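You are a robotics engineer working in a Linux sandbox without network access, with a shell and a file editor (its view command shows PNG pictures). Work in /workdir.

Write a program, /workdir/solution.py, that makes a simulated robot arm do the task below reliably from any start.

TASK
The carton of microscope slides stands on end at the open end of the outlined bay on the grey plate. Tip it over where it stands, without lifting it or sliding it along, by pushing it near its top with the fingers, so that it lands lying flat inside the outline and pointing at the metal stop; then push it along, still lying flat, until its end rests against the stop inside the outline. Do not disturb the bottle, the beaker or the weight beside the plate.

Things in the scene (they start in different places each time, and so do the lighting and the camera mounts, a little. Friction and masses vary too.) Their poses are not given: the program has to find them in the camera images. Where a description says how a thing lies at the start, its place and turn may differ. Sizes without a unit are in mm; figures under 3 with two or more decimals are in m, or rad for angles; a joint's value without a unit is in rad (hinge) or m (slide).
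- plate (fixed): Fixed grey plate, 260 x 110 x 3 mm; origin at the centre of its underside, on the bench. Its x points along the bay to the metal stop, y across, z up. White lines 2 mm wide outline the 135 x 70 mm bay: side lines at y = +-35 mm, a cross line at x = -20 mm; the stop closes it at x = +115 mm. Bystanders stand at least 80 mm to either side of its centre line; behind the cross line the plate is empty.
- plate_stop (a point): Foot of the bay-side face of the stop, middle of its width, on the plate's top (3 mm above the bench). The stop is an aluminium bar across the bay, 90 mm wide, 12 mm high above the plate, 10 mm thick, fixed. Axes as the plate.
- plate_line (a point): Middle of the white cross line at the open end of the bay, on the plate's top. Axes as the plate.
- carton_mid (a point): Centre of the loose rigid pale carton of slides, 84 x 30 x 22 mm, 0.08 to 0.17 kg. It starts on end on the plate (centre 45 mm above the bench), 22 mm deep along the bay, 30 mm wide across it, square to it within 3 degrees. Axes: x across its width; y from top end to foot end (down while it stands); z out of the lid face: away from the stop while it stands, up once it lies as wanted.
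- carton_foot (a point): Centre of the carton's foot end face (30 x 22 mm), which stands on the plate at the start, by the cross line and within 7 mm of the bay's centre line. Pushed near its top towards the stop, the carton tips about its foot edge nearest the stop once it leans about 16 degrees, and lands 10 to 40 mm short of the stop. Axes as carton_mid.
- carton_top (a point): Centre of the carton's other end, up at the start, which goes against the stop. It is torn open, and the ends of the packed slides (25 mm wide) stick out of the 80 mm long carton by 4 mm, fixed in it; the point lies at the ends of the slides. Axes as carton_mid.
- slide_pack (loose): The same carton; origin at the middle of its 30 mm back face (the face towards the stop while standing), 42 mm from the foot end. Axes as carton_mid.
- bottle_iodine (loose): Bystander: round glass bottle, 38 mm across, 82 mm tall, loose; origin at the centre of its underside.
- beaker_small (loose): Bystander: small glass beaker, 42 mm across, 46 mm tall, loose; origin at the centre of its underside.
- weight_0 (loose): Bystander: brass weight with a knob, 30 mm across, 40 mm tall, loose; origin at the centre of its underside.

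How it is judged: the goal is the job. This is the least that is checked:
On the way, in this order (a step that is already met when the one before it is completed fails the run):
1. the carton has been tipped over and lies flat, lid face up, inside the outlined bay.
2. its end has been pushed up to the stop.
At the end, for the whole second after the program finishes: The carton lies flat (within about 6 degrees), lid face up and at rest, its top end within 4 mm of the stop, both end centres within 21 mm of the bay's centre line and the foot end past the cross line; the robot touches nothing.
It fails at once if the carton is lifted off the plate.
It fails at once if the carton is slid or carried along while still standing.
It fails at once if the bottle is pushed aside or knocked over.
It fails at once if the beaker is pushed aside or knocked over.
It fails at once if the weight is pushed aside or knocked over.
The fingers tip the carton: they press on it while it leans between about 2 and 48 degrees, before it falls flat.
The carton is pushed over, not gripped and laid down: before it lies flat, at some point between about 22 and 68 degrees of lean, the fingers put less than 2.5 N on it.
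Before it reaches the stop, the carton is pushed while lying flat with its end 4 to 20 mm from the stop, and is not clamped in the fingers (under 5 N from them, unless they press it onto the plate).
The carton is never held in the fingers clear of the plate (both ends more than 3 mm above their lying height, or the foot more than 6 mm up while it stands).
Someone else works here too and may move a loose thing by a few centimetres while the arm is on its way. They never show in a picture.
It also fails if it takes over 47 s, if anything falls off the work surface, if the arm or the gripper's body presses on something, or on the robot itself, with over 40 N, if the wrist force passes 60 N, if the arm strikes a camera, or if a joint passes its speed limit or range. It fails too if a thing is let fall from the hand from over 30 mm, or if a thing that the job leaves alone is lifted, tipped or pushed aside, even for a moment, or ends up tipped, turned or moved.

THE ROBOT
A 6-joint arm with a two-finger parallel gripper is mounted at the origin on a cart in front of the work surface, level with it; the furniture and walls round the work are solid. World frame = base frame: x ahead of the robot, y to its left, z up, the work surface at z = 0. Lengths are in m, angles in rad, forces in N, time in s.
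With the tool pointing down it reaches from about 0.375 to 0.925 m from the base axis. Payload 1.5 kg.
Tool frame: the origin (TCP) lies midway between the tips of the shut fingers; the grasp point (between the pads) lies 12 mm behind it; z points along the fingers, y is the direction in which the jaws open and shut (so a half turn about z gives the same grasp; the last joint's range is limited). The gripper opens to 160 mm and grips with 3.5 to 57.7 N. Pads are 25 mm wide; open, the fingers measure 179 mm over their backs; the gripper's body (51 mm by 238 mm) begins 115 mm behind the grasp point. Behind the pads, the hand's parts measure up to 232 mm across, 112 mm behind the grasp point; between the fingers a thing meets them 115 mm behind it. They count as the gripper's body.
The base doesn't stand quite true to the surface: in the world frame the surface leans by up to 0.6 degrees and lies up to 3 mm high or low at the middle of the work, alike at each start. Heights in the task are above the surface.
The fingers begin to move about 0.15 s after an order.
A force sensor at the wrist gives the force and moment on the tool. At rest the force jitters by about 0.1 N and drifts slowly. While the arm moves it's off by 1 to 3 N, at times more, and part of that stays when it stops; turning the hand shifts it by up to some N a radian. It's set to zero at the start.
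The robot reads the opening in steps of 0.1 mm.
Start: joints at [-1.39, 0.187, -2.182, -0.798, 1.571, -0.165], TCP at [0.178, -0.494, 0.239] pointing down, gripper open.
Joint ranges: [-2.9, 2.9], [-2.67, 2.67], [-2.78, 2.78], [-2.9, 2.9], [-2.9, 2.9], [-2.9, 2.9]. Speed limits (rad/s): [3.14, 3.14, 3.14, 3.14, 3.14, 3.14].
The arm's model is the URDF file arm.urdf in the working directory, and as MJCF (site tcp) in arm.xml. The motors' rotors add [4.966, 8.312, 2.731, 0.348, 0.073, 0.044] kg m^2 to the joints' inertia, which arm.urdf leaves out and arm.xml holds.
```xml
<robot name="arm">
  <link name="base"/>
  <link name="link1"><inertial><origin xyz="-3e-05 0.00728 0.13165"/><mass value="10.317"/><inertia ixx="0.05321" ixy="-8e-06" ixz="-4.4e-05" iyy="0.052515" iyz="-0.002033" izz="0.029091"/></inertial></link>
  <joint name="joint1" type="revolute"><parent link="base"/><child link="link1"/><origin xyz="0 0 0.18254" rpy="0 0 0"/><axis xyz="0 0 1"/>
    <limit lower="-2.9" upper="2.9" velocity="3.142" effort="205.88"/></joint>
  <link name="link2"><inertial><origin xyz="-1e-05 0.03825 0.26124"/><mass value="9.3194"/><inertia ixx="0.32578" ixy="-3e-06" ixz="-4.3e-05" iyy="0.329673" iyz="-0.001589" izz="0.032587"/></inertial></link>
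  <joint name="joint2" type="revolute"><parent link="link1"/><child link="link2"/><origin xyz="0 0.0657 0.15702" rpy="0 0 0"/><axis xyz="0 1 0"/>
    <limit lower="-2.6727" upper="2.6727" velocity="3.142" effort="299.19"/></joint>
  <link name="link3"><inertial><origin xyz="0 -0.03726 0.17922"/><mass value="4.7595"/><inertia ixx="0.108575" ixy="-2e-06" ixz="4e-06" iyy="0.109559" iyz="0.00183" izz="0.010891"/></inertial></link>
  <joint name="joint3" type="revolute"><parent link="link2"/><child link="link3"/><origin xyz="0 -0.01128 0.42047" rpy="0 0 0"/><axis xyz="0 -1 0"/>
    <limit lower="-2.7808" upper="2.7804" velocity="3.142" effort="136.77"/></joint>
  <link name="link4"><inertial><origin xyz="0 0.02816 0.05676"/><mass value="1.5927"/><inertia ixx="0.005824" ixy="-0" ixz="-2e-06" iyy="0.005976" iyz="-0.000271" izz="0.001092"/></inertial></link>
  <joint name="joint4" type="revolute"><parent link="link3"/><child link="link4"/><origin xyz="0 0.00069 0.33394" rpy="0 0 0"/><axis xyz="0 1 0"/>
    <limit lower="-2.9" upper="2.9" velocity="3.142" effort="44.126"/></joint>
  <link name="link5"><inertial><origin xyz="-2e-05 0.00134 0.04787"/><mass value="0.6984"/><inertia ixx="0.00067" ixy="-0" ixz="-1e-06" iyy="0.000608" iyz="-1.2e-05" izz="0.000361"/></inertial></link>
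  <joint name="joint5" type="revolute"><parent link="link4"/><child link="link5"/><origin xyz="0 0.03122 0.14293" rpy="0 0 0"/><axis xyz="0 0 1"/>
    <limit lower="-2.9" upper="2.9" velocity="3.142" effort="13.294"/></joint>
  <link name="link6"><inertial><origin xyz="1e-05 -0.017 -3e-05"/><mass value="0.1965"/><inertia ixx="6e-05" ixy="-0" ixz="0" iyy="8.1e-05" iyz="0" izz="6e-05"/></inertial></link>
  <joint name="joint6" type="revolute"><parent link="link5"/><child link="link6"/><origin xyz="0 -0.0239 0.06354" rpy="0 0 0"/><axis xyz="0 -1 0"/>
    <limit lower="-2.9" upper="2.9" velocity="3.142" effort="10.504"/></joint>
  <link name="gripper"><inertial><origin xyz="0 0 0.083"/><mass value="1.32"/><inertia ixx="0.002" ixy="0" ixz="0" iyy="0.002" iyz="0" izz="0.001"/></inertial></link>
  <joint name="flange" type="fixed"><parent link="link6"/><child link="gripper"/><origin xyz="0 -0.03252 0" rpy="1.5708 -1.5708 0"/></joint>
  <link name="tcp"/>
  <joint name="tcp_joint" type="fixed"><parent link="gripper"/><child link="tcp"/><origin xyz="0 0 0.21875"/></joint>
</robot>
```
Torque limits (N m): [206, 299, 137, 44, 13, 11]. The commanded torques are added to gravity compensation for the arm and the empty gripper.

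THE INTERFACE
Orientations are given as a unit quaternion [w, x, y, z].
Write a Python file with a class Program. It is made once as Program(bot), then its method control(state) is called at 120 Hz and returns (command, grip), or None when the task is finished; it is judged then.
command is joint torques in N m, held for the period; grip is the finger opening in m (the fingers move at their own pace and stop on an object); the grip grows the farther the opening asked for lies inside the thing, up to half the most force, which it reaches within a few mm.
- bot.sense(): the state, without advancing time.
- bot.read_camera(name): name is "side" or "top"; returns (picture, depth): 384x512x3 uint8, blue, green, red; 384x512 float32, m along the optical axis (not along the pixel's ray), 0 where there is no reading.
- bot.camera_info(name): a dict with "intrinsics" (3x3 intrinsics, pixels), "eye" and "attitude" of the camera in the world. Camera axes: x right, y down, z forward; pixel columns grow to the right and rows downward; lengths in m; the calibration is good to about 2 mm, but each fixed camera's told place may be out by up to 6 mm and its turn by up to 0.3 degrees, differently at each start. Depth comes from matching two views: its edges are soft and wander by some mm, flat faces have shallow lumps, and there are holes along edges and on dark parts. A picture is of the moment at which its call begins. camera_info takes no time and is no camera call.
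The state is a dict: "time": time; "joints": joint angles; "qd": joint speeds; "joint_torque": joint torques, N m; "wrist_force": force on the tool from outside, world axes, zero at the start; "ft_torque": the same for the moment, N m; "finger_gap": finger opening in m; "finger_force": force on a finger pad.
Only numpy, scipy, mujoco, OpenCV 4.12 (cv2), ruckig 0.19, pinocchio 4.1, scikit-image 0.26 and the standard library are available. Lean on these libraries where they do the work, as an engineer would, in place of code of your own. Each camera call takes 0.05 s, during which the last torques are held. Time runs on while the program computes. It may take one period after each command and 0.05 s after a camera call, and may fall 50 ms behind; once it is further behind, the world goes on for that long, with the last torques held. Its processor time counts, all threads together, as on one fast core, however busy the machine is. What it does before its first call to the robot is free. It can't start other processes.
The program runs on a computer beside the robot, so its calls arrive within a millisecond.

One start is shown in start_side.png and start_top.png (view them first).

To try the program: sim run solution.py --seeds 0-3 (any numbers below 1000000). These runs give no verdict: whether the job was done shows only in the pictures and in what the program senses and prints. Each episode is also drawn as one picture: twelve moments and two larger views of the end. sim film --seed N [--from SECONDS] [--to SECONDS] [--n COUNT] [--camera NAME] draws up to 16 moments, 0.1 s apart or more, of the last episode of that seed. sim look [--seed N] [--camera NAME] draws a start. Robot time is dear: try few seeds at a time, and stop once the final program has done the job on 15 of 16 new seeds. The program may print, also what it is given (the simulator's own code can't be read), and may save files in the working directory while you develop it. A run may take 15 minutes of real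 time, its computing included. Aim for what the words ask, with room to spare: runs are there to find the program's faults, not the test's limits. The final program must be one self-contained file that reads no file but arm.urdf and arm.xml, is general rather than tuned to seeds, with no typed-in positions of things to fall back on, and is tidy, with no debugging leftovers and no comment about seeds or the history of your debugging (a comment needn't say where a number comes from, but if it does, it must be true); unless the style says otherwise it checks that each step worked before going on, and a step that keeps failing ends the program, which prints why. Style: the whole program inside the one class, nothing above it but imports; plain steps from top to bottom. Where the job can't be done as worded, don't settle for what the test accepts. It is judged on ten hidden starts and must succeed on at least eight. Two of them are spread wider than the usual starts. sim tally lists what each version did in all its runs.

View /workdir/start_side.png

View /workdir/start_top.png

```bash
cd /workdir; ls -la; cat arm.xml; sim --help; nproc
```

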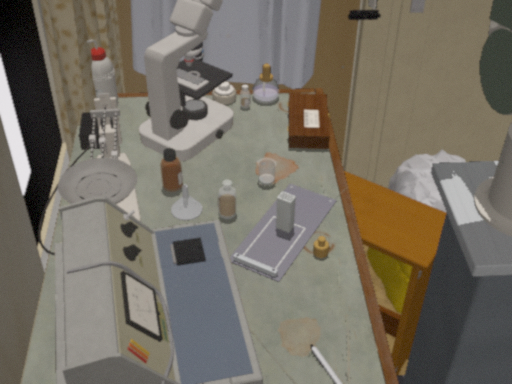

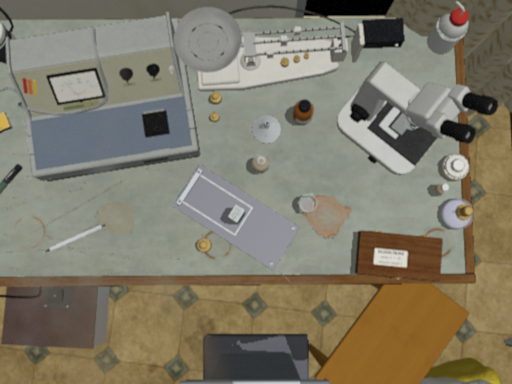

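```text
total 568
drwxr-xr-x  3 agent agent   4096 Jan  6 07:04 .
drwxr-xr-x 23 root  root    4096 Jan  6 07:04 ..
-rw-r--r--  1 agent agent   3054 Jan  1  1970 arm.urdf
-rw-r--r--  1 agent agent   2090 Jan  1  1970 arm.xml
drwxr-xr-x  2 agent agent   4096 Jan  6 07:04 pics
-rw-r--r--  1 agent agent 294840 Jan  1  1970 start_side.png
-rw-r--r--  1 agent agent 266080 Jan  1  1970 start_top.png
<mujoco model="arm">
  <compiler angle="radian" eulerseq="XYZ"/>
  <worldbody>
    <body name="link1" pos="0 0 0.18254" euler="0 0 0">
      <joint name="joint1" axis="0 0 1" range="-2.9 2.9" armature="4.97"/>
      <inertial pos="-3e-05 0.00728 0.13165" mass="10.317" fullinertia="0.05321 0.052515 0.029091 -8e-06 -4.4e-05 -0.002033"/>
      <body name="link2" pos="0 0.0657 0.15702" euler="0 0 0">
        <joint name="joint2" axis="0 1 0" range="-2.6727 2.6727" armature="8.31"/>
        <inertial pos="-1e-05 0.03825 0.26124" mass="9.3194" fullinertia="0.32578 0.329673 0.032587 -3e-06 -4.3e-05 -0.001589"/>
        <body name="link3" pos="0 -0.01128 0.42047" euler="0 0 0">
          <joint name="joint3" axis="0 -1 0" range="-2.7808 2.7804" armature="2.73"/>
          <inertial pos="0 -0.03726 0.17922" mass="4.7595" fullinertia="0.108575 0.109559 0.010891 -2e-06 4e-06 0.00183"/>
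          <body name="link4" pos="0 0.00069 0.33394" euler="0 0 0">
            <joint name="joint4" axis="0 1 0" range="-2.9 2.9" armature="0.348"/>
            <inertial pos="0 0.02816 0.05676" mass="1.5927" fullinertia="0.005824 0.005976 0.001092 -0 -2e-06 -0.000271"/>
            <body name="link5" pos="0 0.03122 0.14293" euler="0 0 0">
              <joint name="joint5" axis="0 0 1" range="-2.9 2.9" armature="0.0732"/>
              <inertial pos="-2e-05 0.00134 0.04787" mass="0.6984" fullinertia="0.00067 0.000608 0.000361 -0 -1e-06 -1.2e-05"/>
              <body name="link6" pos="0 -0.0239 0.06354" euler="0 0 0">
                <joint name="joint6" axis="0 -1 0" range="-2.9 2.9" armature="0.0437"/>
                <inertial pos="1e-05 -0.017 -3e-05" mass="0.1965" fullinertia="6e-05 8.1e-05 6e-05 -0 0 0"/>
                <body name="gripper" pos="0 -0.03252 0" euler="1.5708 -1.5708 0">
                  <inertial pos="0 0 0.083" mass="1.32" diaginertia="0.002 0.002 0.001"/>
                  <site name="tcp" pos="0 0 0.21875"/>
                </body>
              </body>
            </body>
          </body>
        </body>
      </body>
    </body>
  </worldbody>
</mujoco>usage: sim [-h] {run,look,film,tally} ...

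positional arguments:
  {run,look,film,tally}

options:
  -h, --help            show this help message and exit
4
```

```bash
cd /workdir; for c in run look film tally; do sim $c --help; done; for s in 0 1 2 3 4 5; do sim look --seed $s; done; ls pics
```

```text
usage: sim run [-h] [--seeds SEEDS] [--film] program

positional arguments:
  program

options:
  -h, --help     show this help message and exit
  --seeds SEEDS
  --film
usage: sim look [-h] [--seed SEED] [--camera CAMERA]

options:
  -h, --help       show this help message and exit
  --seed SEED
  --camera CAMERA
usage: sim film [-h] [--seed SEED] [--from START] [--to STOP] [--n N]
                [--camera CAMERA]

options:
  -h, --help       show this help message and exit
  --seed SEED
  --from START
  --to STOP
  --n N
  --camera CAMERA
usage: sim tally [-h] [program]

positional arguments:
  program

options:
  -h, --help  show this help message and exit
picture: /workdir/pics/look_1.png
picture: /workdir/pics/look_2.png
picture: /workdir/pics/look_3.png
picture: /workdir/pics/look_4.png
picture: /workdir/pics/look_5.png
picture: /workdir/pics/look_6.png
look_1.png
look_2.png
look_3.png
look_4.png
look_5.png
look_6.png
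```

```bash
cd /workdir; mkdir -p data; cat > cap.py <<'E'
import numpy as np, pickle, os, time
class Program:
    def __init__(s,bot):
        s.bot=bot
    def control(s,st):
        d={'st':st}
        for n in('top','side'):
            d[n]=[s.bot.read_camera(n) for _ in range(2)]
            d[n+'_info']=s.bot.camera_info(n)
        k=len(os.listdir('/workdir/data'))
        pickle.dump(d,open('/workdir/data/%d_%d.pkl'%(k,os.getpid()),'wb'))
        print(k,st,d['top_info'],d['side_info'],s.bot.sense())
        return None
E
sim run cap.py --seeds 0-0; ls data pics; python -c "
import cv2,numpy as np
I=[cv2.imread('pics/look_%d.png'%i) for i in range(1,7)]
print(I[0].shape)
cv2.imwrite('m.png',np.vstack([np.hstack(I[:2]),np.hstack(I[2:4]),np.hstack(I[4:])]))"
```

View /workdir/m.png

```text
seed 0: ran (1.5 s)
  peaks (forces smoothed over 0.04 s; joint_speed as a share of its limit): {'wrist_N': 1.88, 'joint_speed': 0.03}
  printed:
    0 {'time': 0.0, 'joints': array([-1.39014407,  0.19251514, -2.18997853, -0.79137967,  1.57082977,
           -0.16520291]), 'qd': array([ 1.30626353e-03, -7.55160871e-04, -2.63767581e-03, -1.09335170e-03,
           -2.17388320e-03, -8.56625722e-05]), 'joint_torque': array([-2.21188388e-01, -3.20007788e+01,  2.02170545e+01, -5.34472877e+00,
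           -9.44815265e-03,  2.21478736e-03]), 'wrist_force': array([0., 0., 0.]), 'ft_torque': array([-3.61136903e-05, -5.08131160e-04,  3.07373823e-04]), 'finger_force': 0.0, 'finger_gap': 0.1599} {'intrinsics': array([[645.21189632,   0.        , 257.39669747],
           [  0.        , 645.21189632, 188.11844696],
           [  0.        ,   0.        ,   1.        ]]), 'eye': array([0.37688486, 0.0238071 , 1.38611077]), 'attitude': array([-0.04734582,  0.70645635, -0.70464793,  0.04635827])} {'intrinsics': array([[692.94284826,   0.        , 263.74629004],
           [  0.        , 692.94284826, 198.66211651],
           [  0.        ,   0.        ,   1.        ]]), 'eye': array([0.62164903, 1.01404287, 0.93086755]), 'attitude': array([-0.01473934,  0.04908417,  0.90384944, -0.42477015])} {'time': 0.2, 'joints': array([-1.39013482,  0.19251642, -2.18999139, -0.79136055,  1.57083648,
           -0.16520108]), 'qd': array([-0.00103985, -0.00148169, -0.00240737,  0.00074684, -0.00098101,
           -0.00059727]), 'joint_torque': array([-2.24927817e-01, -3.08758390e+01,  1.96565306e+01, -5.26074498e+00,
           -1.06343643e-02,  5.12578035e-03]), 'wrist_force': array([-0.21104024, -0.04175368, -0.14959625]), 'ft_torque': array([ 0.00182542, -0.00127858,  0.00088497]), 'finger_force': 0.0, 'finger_gap': 0.1599}
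1 run
data:
0_987.pkl

pics:
look_1.png
look_2.png
look_3.png
look_4.png
look_5.png
look_6.png
(384, 512, 3)
```

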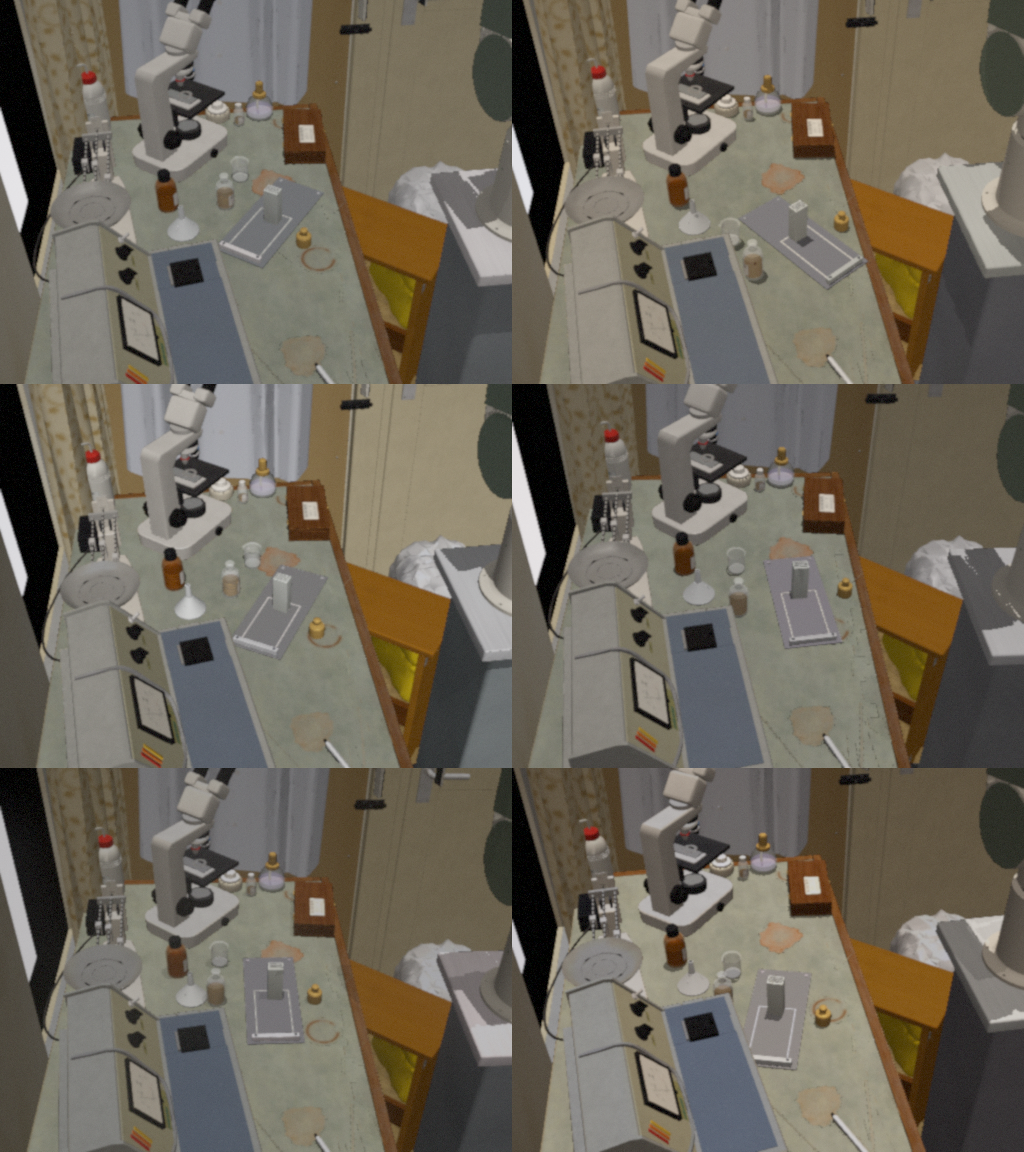

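```bash
cd /workdir; sed -i 's/print(k.*/print(k)/' cap.py; for s in 1 2 3 4 5 6 7 8 9 10 11; do sim run cap.py --seeds $s >/dev/null; done; ls data
cat > v.py <<'E'
import pickle,glob,numpy as np,cv2
from scipy.spatial.transform import Rotation as R
def load(k): return pickle.load(open(glob.glob('data/%d_*'%k)[0],'rb'))
def cloud(dep,info):
    K=info['intrinsics'];v,u=np.mgrid[:384,:512]
    P=np.stack([(u-K[0,2])/K[0,0]*dep,(v-K[1,2])/K[1,1]*dep,dep],-1)
    return P@R.from_quat(np.roll(info['attitude'],-1)).as_matrix().T+info['eye']
if __name__=='__main__':
  rows=[]
  for k in (0,1):
    d=load(k)
    for n,sl in(('top',np.s_[130:300,150:350]),('side',np.s_[140:310,180:380])):
        im,dep=d[n][0];P=cloud(dep,d[n+'_info'])
        h=cv2.applyColorMap(np.clip((P[...,2]+.01)/.11*255,0,255).astype('u1'),cv2.COLORMAP_TURBO);h[dep==0]=0
        h2=cv2.applyColorMap(np.clip((P[...,2]+.01)/.025*255,0,255).astype('u1'),cv2.COLORMAP_TURBO);h2[dep==0]=0
        rows.append(cv2.resize(np.hstack([im[sl],h[sl],h2[sl]]),None,fx=3,fy=3,interpolation=0))
  cv2.imwrite('m.png',np.vstack(rows[:2]));cv2.imwrite('m2.png',np.vstack(rows[2:]))
E
python v.py
```

View /workdir/m.png

View /workdir/m2.png

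```text
0_987.pkl
10_1130.pkl
11_1142.pkl
1_1022.pkl
2_1034.pkl
3_1046.pkl
4_1058.pkl
5_1070.pkl
6_1082.pkl
7_1094.pkl
8_1106.pkl
9_1118.pkl
```

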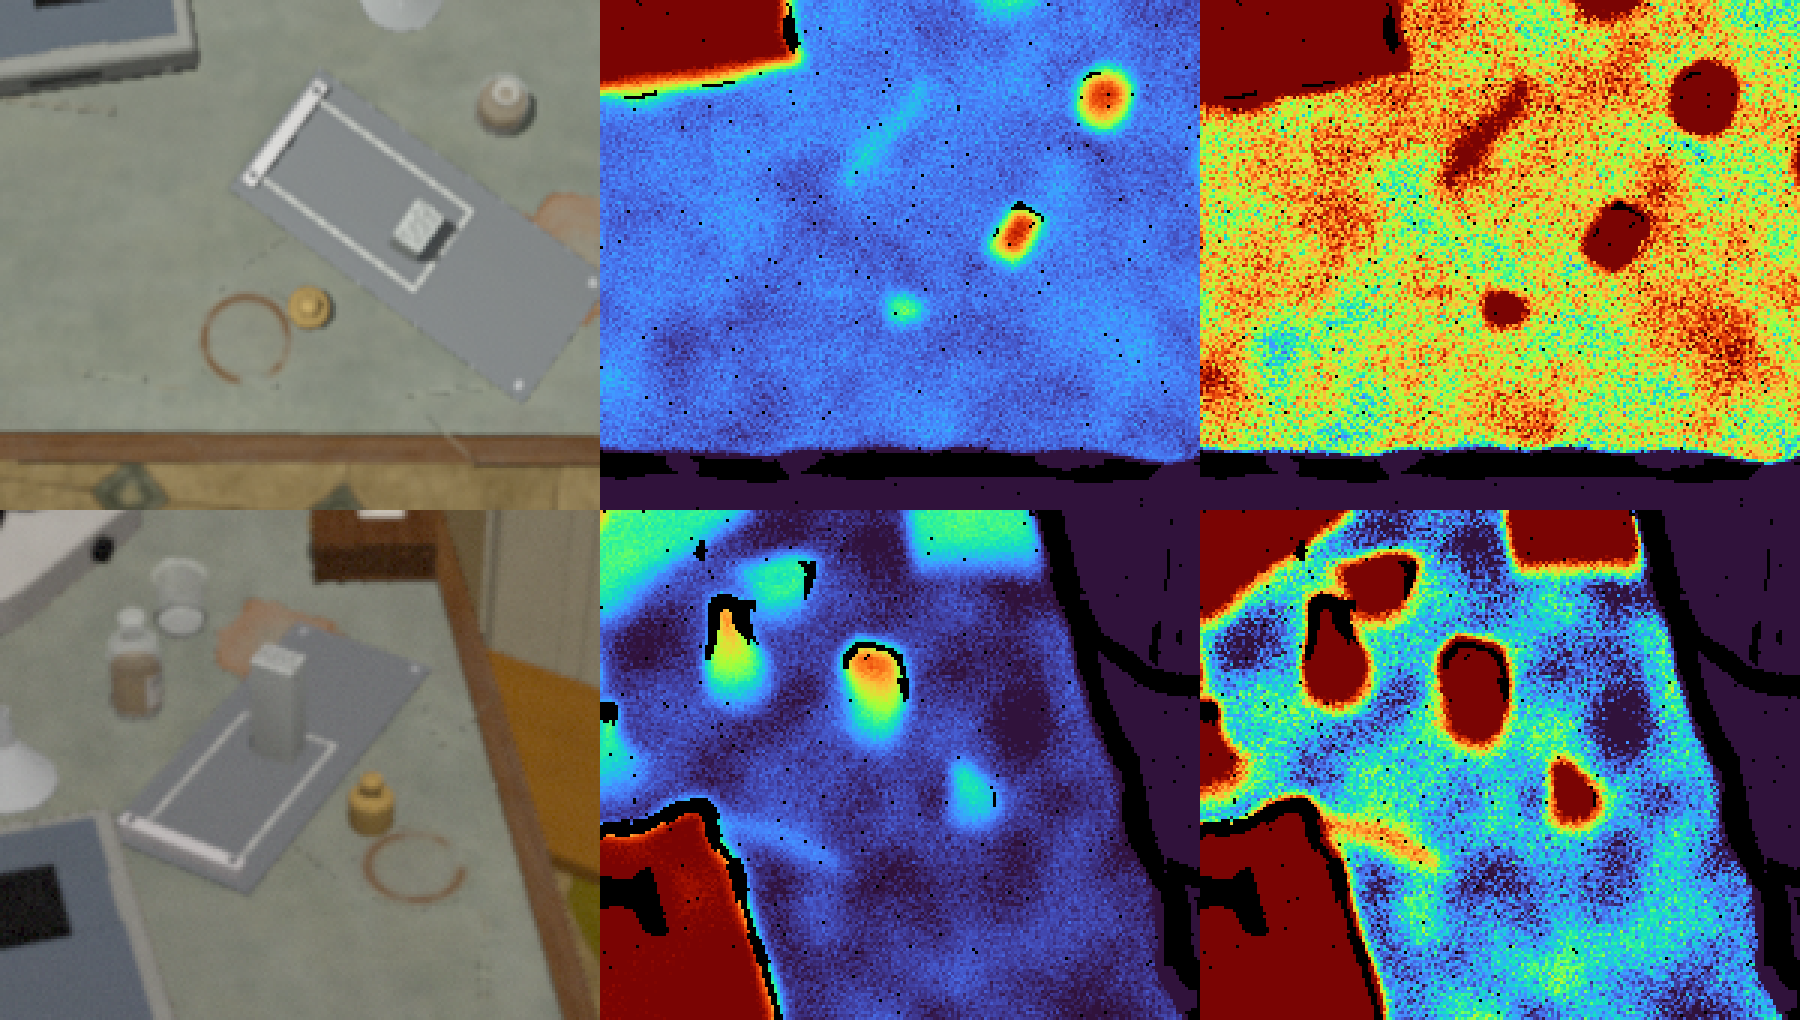

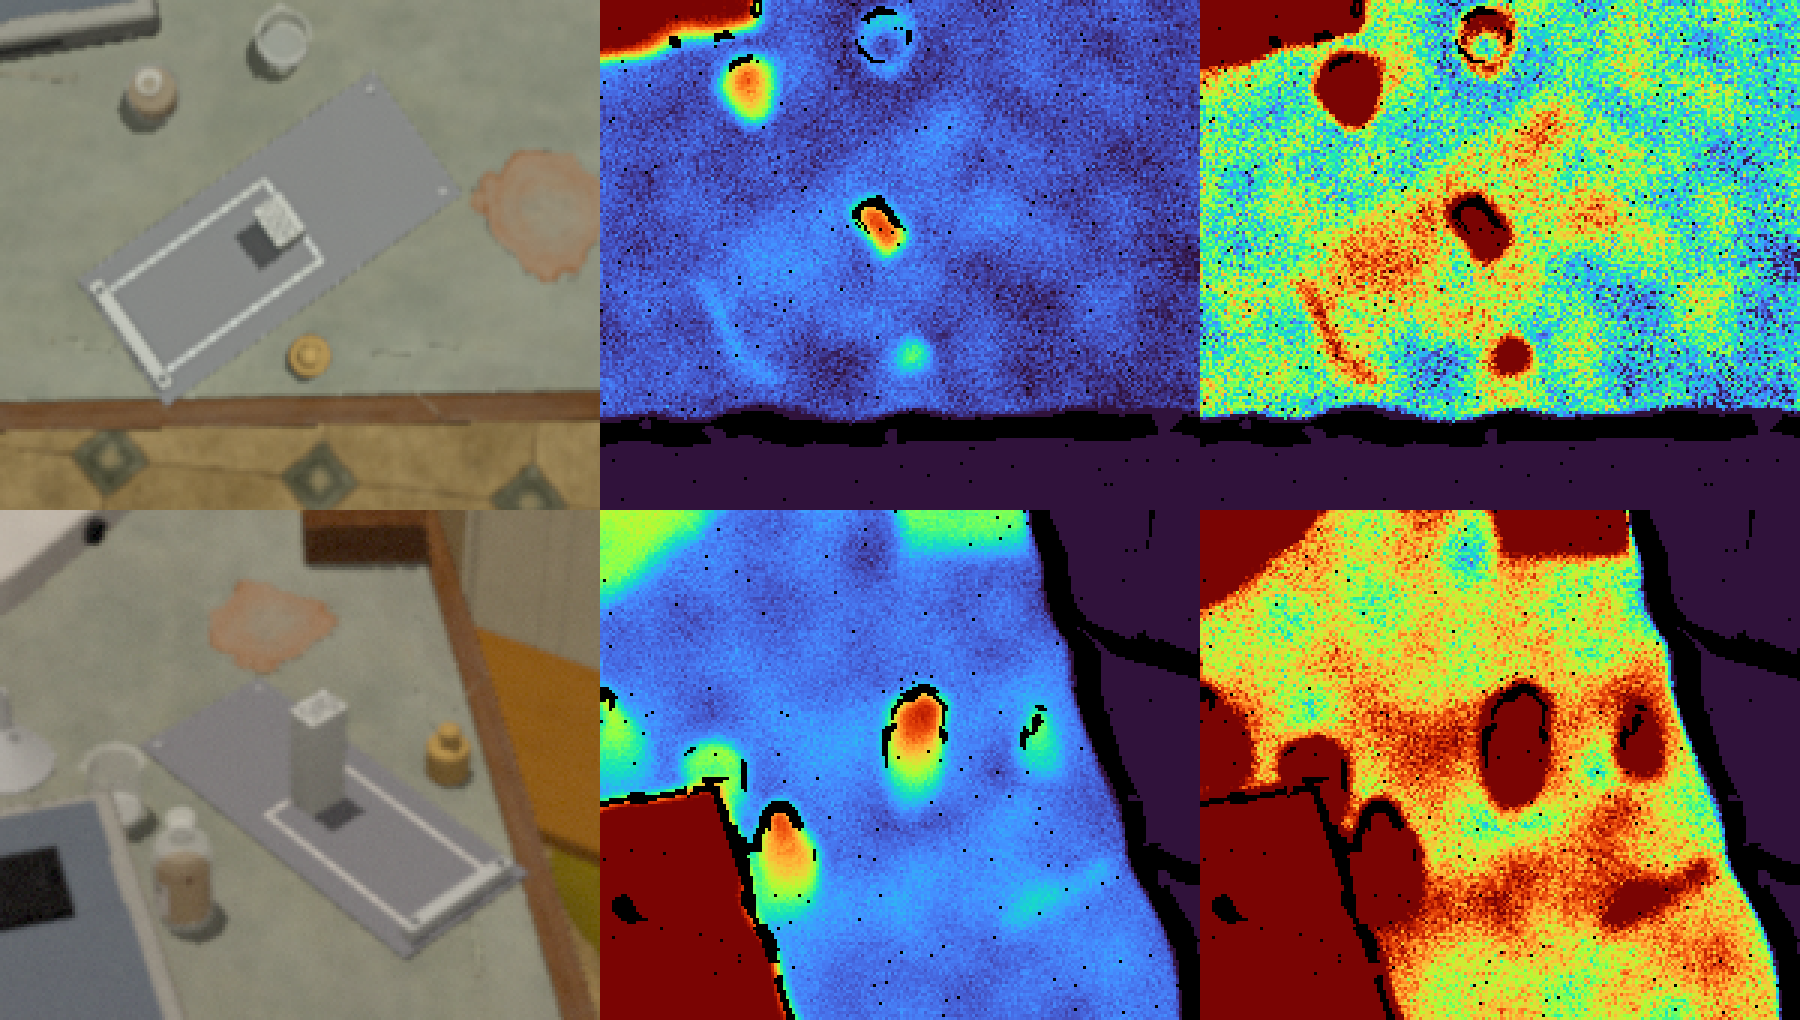

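```bash
cd /workdir; cat > v2.py <<'E'
from v import *
T=[]
for k in range(12):
    d=load(k);im,dep=d['top'][0];info=d['top_info'];K=info['intrinsics']
    X,Y=np.meshgrid(np.arange(.8,.3,-.00125),np.arange(.3,-.3,-.00125),indexing='ij')
    P=(np.stack([X,Y,0*X],-1)-info['eye'])@R.from_quat(np.roll(info['attitude'],-1)).as_matrix()
    uv=(P@K.T);uv=(uv[...,:2]/uv[...,2:]).astype('f4')
    T.append(cv2.remap(im,uv,None,1))
    for n in('top','side'):
        P=cloud(d[n][0][1],d[n+'_info']).reshape(-1,3)
        m=(abs(P[:,2])<.02)&(P[:,0]>.4)&(P[:,0]<.75)&(abs(P[:,1])<.4);Q=P[m]
        for i in range(4):
            A=np.c_[Q[:,0]-.52,Q[:,1],np.ones(len(Q))];c=np.linalg.lstsq(A,Q[:,2],rcond=None)[0];Q=Q[abs(A@c-Q[:,2])<.007]
        print(k,n,(c*1000).round(1),d[n+'_info']['eye'].round(3),end=' | ')
    print(np.std((d['top'][0][1]-d['top'][1][1])[200:260,100:160]))
cv2.imwrite('m.png',np.vstack([np.hstack(T[i:i+4]) for i in(0,4,8)]))
d=load(0);H=np.zeros((500,900))-.05
for n in('top','side'):
    P=cloud(d[n][0][1],d[n+'_info'])[d[n][0][1]>0]
    i=((1.2-P[:,0])/.0025).astype(int)//2;j=((1.1-P[:,1])/.0025).astype(int)//2
    m=(i>=0)&(i<250)&(j>=0)&(j<450);np.maximum.at(H,(i[m],j[m]),P[m,2])
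H=H[:250,:450]
h=cv2.resize(cv2.applyColorMap(np.clip(H/.5*255,0,255).astype('u1'),cv2.COLORMAP_TURBO),None,fx=3,fy=3,interpolation=0)
for x in np.arange(0,1.2,.1): cv2.putText(h,'%.1f'%x,(0,int((1.2-x)*600)),0,.4,(255,255,255))
for y in np.arange(-1,1.1,.1): cv2.putText(h,'%.1f'%y,(int((1.1-y)*600),740),0,.4,(255,255,255))
cv2.imwrite('m2.png',h)
E
python v2.py; sim film --seed 0 --n 1; sim look --seed 0 --camera foo
```

View /workdir/m.png

View /workdir/m2.png

```text
0 top [6.7 5.4 5.4] [0.377 0.024 1.386] | 0 side [13.   0.6 -3.9] [0.622 1.014 0.931] | 0.1340173
1 top [3.7 6.5 0.1] [0.377 0.013 1.382] | 1 side [5.5 1.6 6.1] [0.639 1.019 0.954] | 0.1377076
2 top [6.7 4.7 4.4] [0.363 0.006 1.41 ] | 2 side [18.7  4.  -3.4] [0.644 1.014 0.949] | 0.13270305
3 top [ 7.4 -0.2  6.8] [0.378 0.005 1.405] | 3 side [ 8.2 -5.7 11.3] [0.621 1.011 0.946] | 0.13237734
4 top [ 5.6  1.6 -3.7] [0.379 0.011 1.378] | 4 side [10.8  3.3 -1.9] [0.628 1.02  0.955] | 0.10552923
5 top [12.6  4.3 -3.1] [0.353 0.011 1.408] | 5 side [21.4  7.3  5.7] [0.65  1.009 0.94 ] | 0.13119934
6 top [ 2.4  0.2 10.2] [ 0.361 -0.007  1.409] | 6 side [9.8 1.6 4.4] [0.624 1.009 0.955] | 0.121290356
7 top [18.5  6.8  4.1] [0.378 0.022 1.378] | 7 side [25.   5.1  5.8] [0.623 0.995 0.925] | 0.12690301
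8 top [ 8.2  2.1 10.1] [0.352 0.018 1.4  ] | 8 side [ 6.1 -1.4  9.5] [0.65  1.022 0.948] | 0.098498836
9 top [11.   4.   6.8] [0.351 0.007 1.405] | 9 side [12.   5.6 -5.2] [0.64  0.994 0.938] | 0.11944969
10 top [10.6  6.8 12. ] [0.366 0.008 1.412] | 10 side [13.3  6.   3.8] [0.636 1.034 0.931] | 0.12329639
11 top [ 1.   2.2 -2.8] [0.354 0.01  1.379] | 11 side [16.4  2.6 -0. ] [0.627 1.011 0.936] | 0.1265284
picture: /workdir/pics/part_0_0.png
refused: cameras: side, top
```

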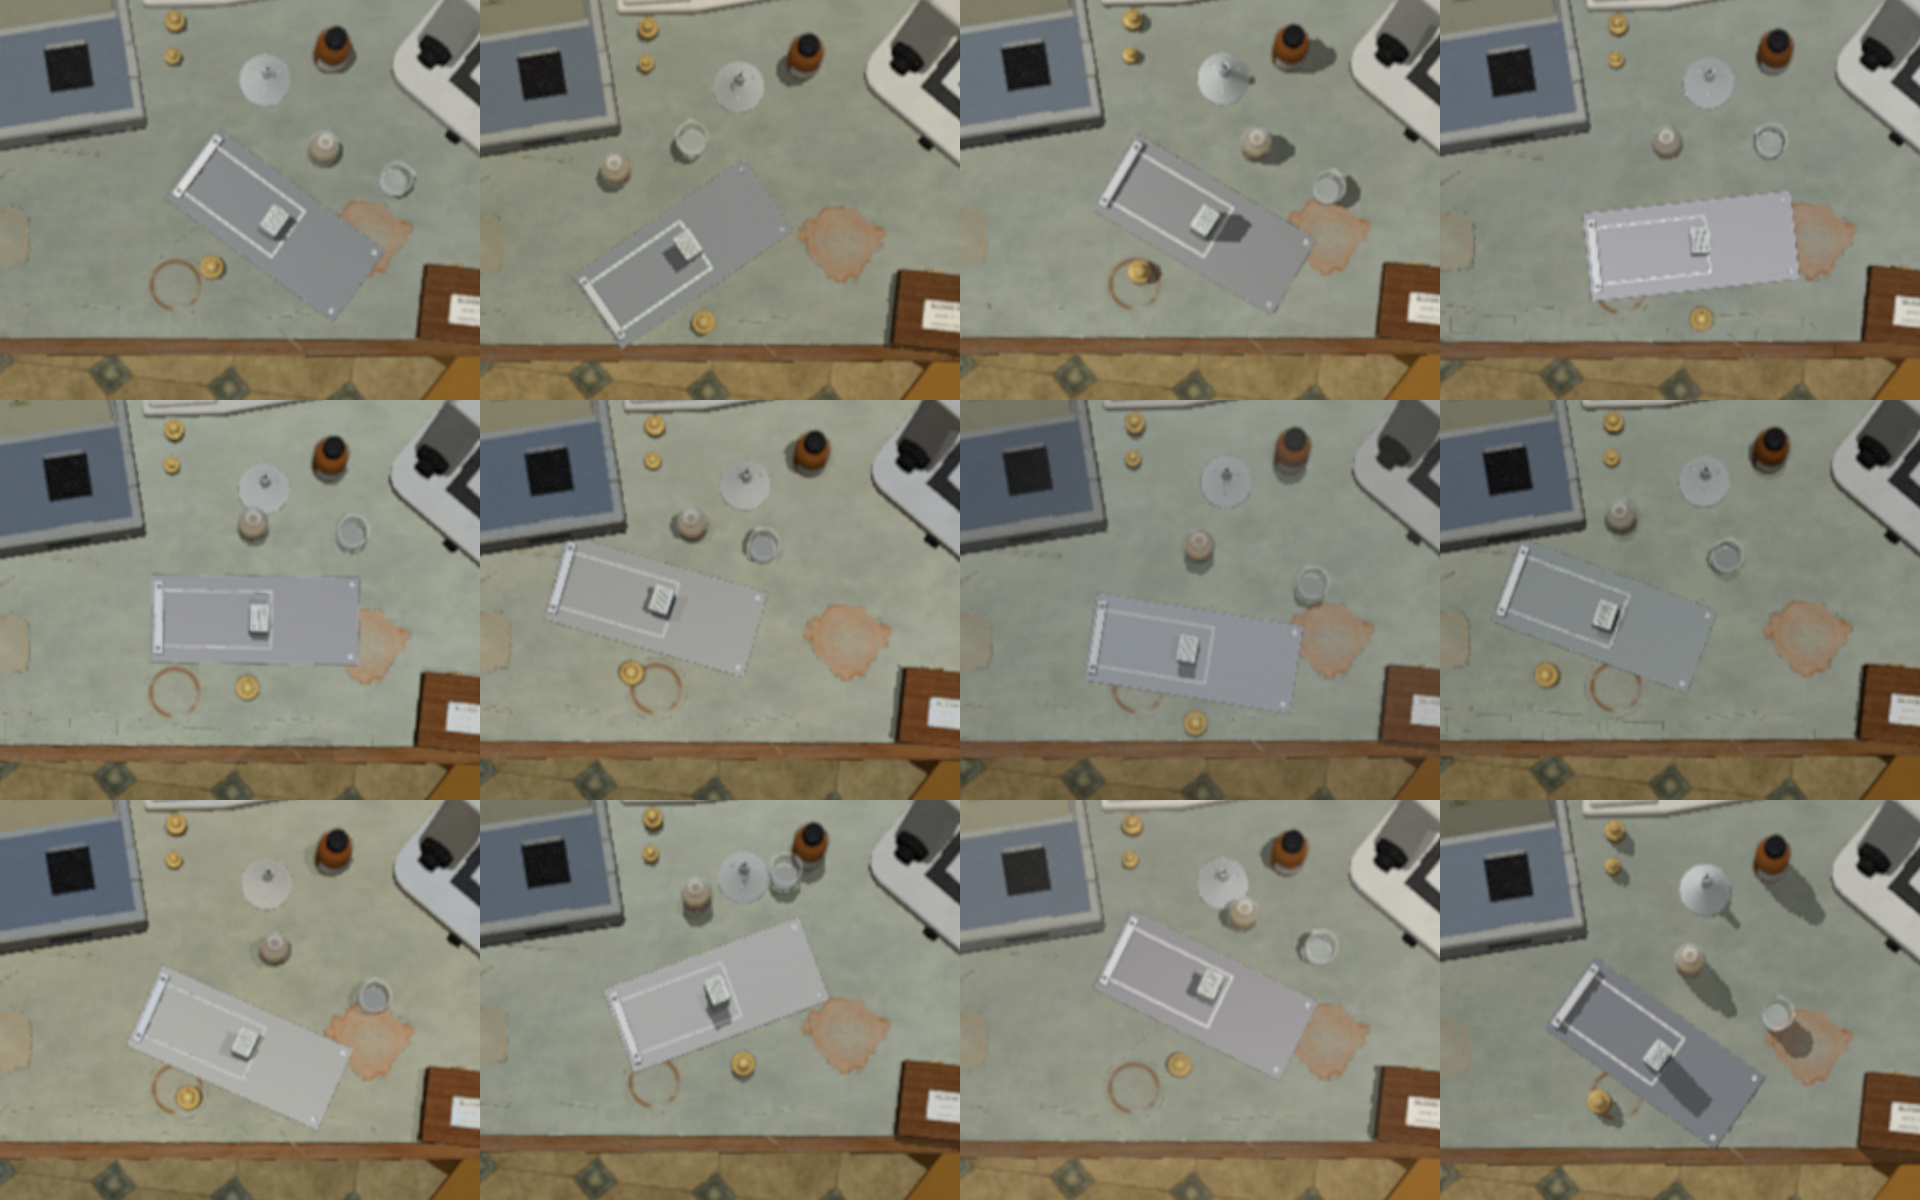

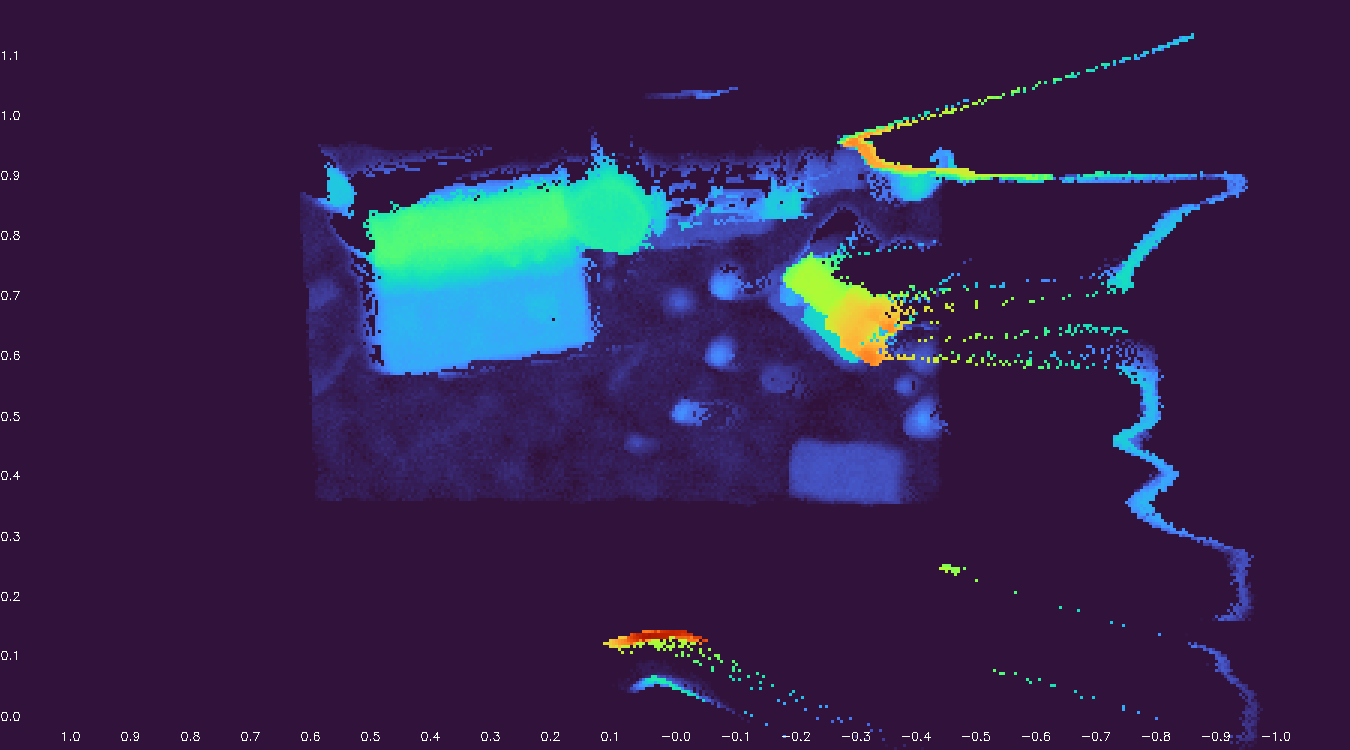

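```bash
cd /workdir; cat > t1.py <<'E'
import numpy as np, pickle, pinocchio as pin
from scipy.spatial.transform import Rotation as R
class Program:
    def __init__(s,bot):
        s.bot=bot; s.m=pin.buildModelFromUrdf('arm.urdf'); s.m.armature[:]=[4.966, 8.312, 2.731, 0.348, 0.073, 0.044]
        s.m.gravity.linear[:]=0
        s.d=s.m.createData(); s.f=s.m.getFrameId('tcp'); s.g=s.steps(); s.I=np.zeros(6); s.grip=.16; s.log=[]; s.pics=[]
    def fk(s,q):
        pin.framesForwardKinematics(s.m,s.d,q); return s.d.oMf[s.f].copy()
    def ik(s,p,yaw,q):
        Rt=R.from_euler('z',yaw).as_matrix()@np.diag([1,-1,-1.])
        q=q.copy()
        for i in range(20):
            T=s.fk(q); e=np.r_[p-T.translation,pin.log3(Rt@T.rotation.T)]
            if abs(e).max()<1e-6:break
            q+=np.linalg.solve(pin.computeFrameJacobian(s.m,s.d,q,s.f,pin.LOCAL_WORLD_ALIGNED),e)
        return q
    def servo(s,q,v,a):
        st=s.st; e=q-st['joints']; w=25
        M=pin.crba(s.m,s.d,st['joints']); M=np.triu(M)+np.triu(M,1).T
        s.I+=M@e*w*w*5/120
        tau=pin.rnea(s.m,s.d,st['joints'],v,a)+M@(w*w*e+1.6*w*(v-st['qd']))+s.I
        s.log.append(np.r_[st['time'],e,s.fk(q).translation-s.fk(st['joints']).translation,st['wrist_force'],tau,v,st['qd']])
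        return tau,s.grip
    def move(s,p,yaw,T):
        t0=s.st['time'];p0,y0=s.p,s.yaw;p=np.array(p);h=1/120
        while s.st['time']-t0<T+.5:
            Q=[]
            for dt in(-h,0,h):
                u=np.clip((s.st['time']-t0+dt)/T,0,1);u=u**3*(10-15*u+6*u*u)
                Q.append(s.ik(p0+u*(p-p0),y0+u*(yaw-y0),s.q))
            s.q=Q[1]
            yield s.servo(Q[1],(Q[2]-Q[0])/2/h,(Q[2]+Q[0]-2*Q[1])/h/h)
        s.p,s.yaw=p,yaw
    def snap(s):
        yield s.I,s.grip
        s.pics.append({'st':s.st,'T':s.fk(s.st['joints']).homogeneous,**{n:[s.bot.read_camera(n)] for n in('top','side')},**{n+'_info':s.bot.camera_info(n) for n in('top','side')}})
        yield s.I,s.grip
    def steps(s):
        s.q=s.st['joints'].copy();T=s.fk(s.q);s.p=T.translation;s.yaw=np.arctan2(T.rotation[1,0],T.rotation[0,0]);print(T,s.yaw)
        s.grip=0.008
        y=np.pi/2 if s.yaw>0 else -np.pi/2
        yield from s.move([.42,-.1,.24],y,2.5);print(s.q)
        yield from s.snap()
        yield from s.move([.46,-.08,.11],y,1.5)
        yield from s.snap()
        yield from s.move([.46,-.08,.11],0,1.5);print(s.q)
        yield from s.snap()
        yield from s.move([.46,-.05,.11],0,2)
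        pickle.dump((np.array(s.log),s.pics),open('t1.pkl','wb'))
    def control(s,st):
        s.st=st; return next(s.g,None)
E
python - <<'E'
import t1,numpy as np
p=t1.Program(None);q=np.array([-1.39, 0.187, -2.182, -0.798, 1.571, -0.165]);print(p.fk(q))
for y in(-2.3,-1.57,-.8,0):
    q=p.ik(np.array([.3,-.35,.2]),-2.3,q) if y==-2.3 else q
    q=p.ik(np.array([.48,0,.1]),y,q);print(y,q)
E
```

```text
  R =
    0.338943    -0.940807  0.000167186
   -0.940807    -0.338942  0.000238222
-0.000167454 -0.000238033           -1
  p =  0.178063 -0.493701  0.238352

-2.3 [-0.18083847  0.52074938 -2.4508143  -1.40076422  1.57079824  2.11915785]
-1.57 [-0.18083815  0.52074871 -2.45081371 -1.40076156  1.57079595  1.38915817]
-0.8 [-0.18083784  0.52075047 -2.45081423 -1.40076624  1.57079334  0.61915849]
0 [-0.18083764  0.52075221 -2.45081477 -1.40077092  1.57079163 -0.18084131]
```

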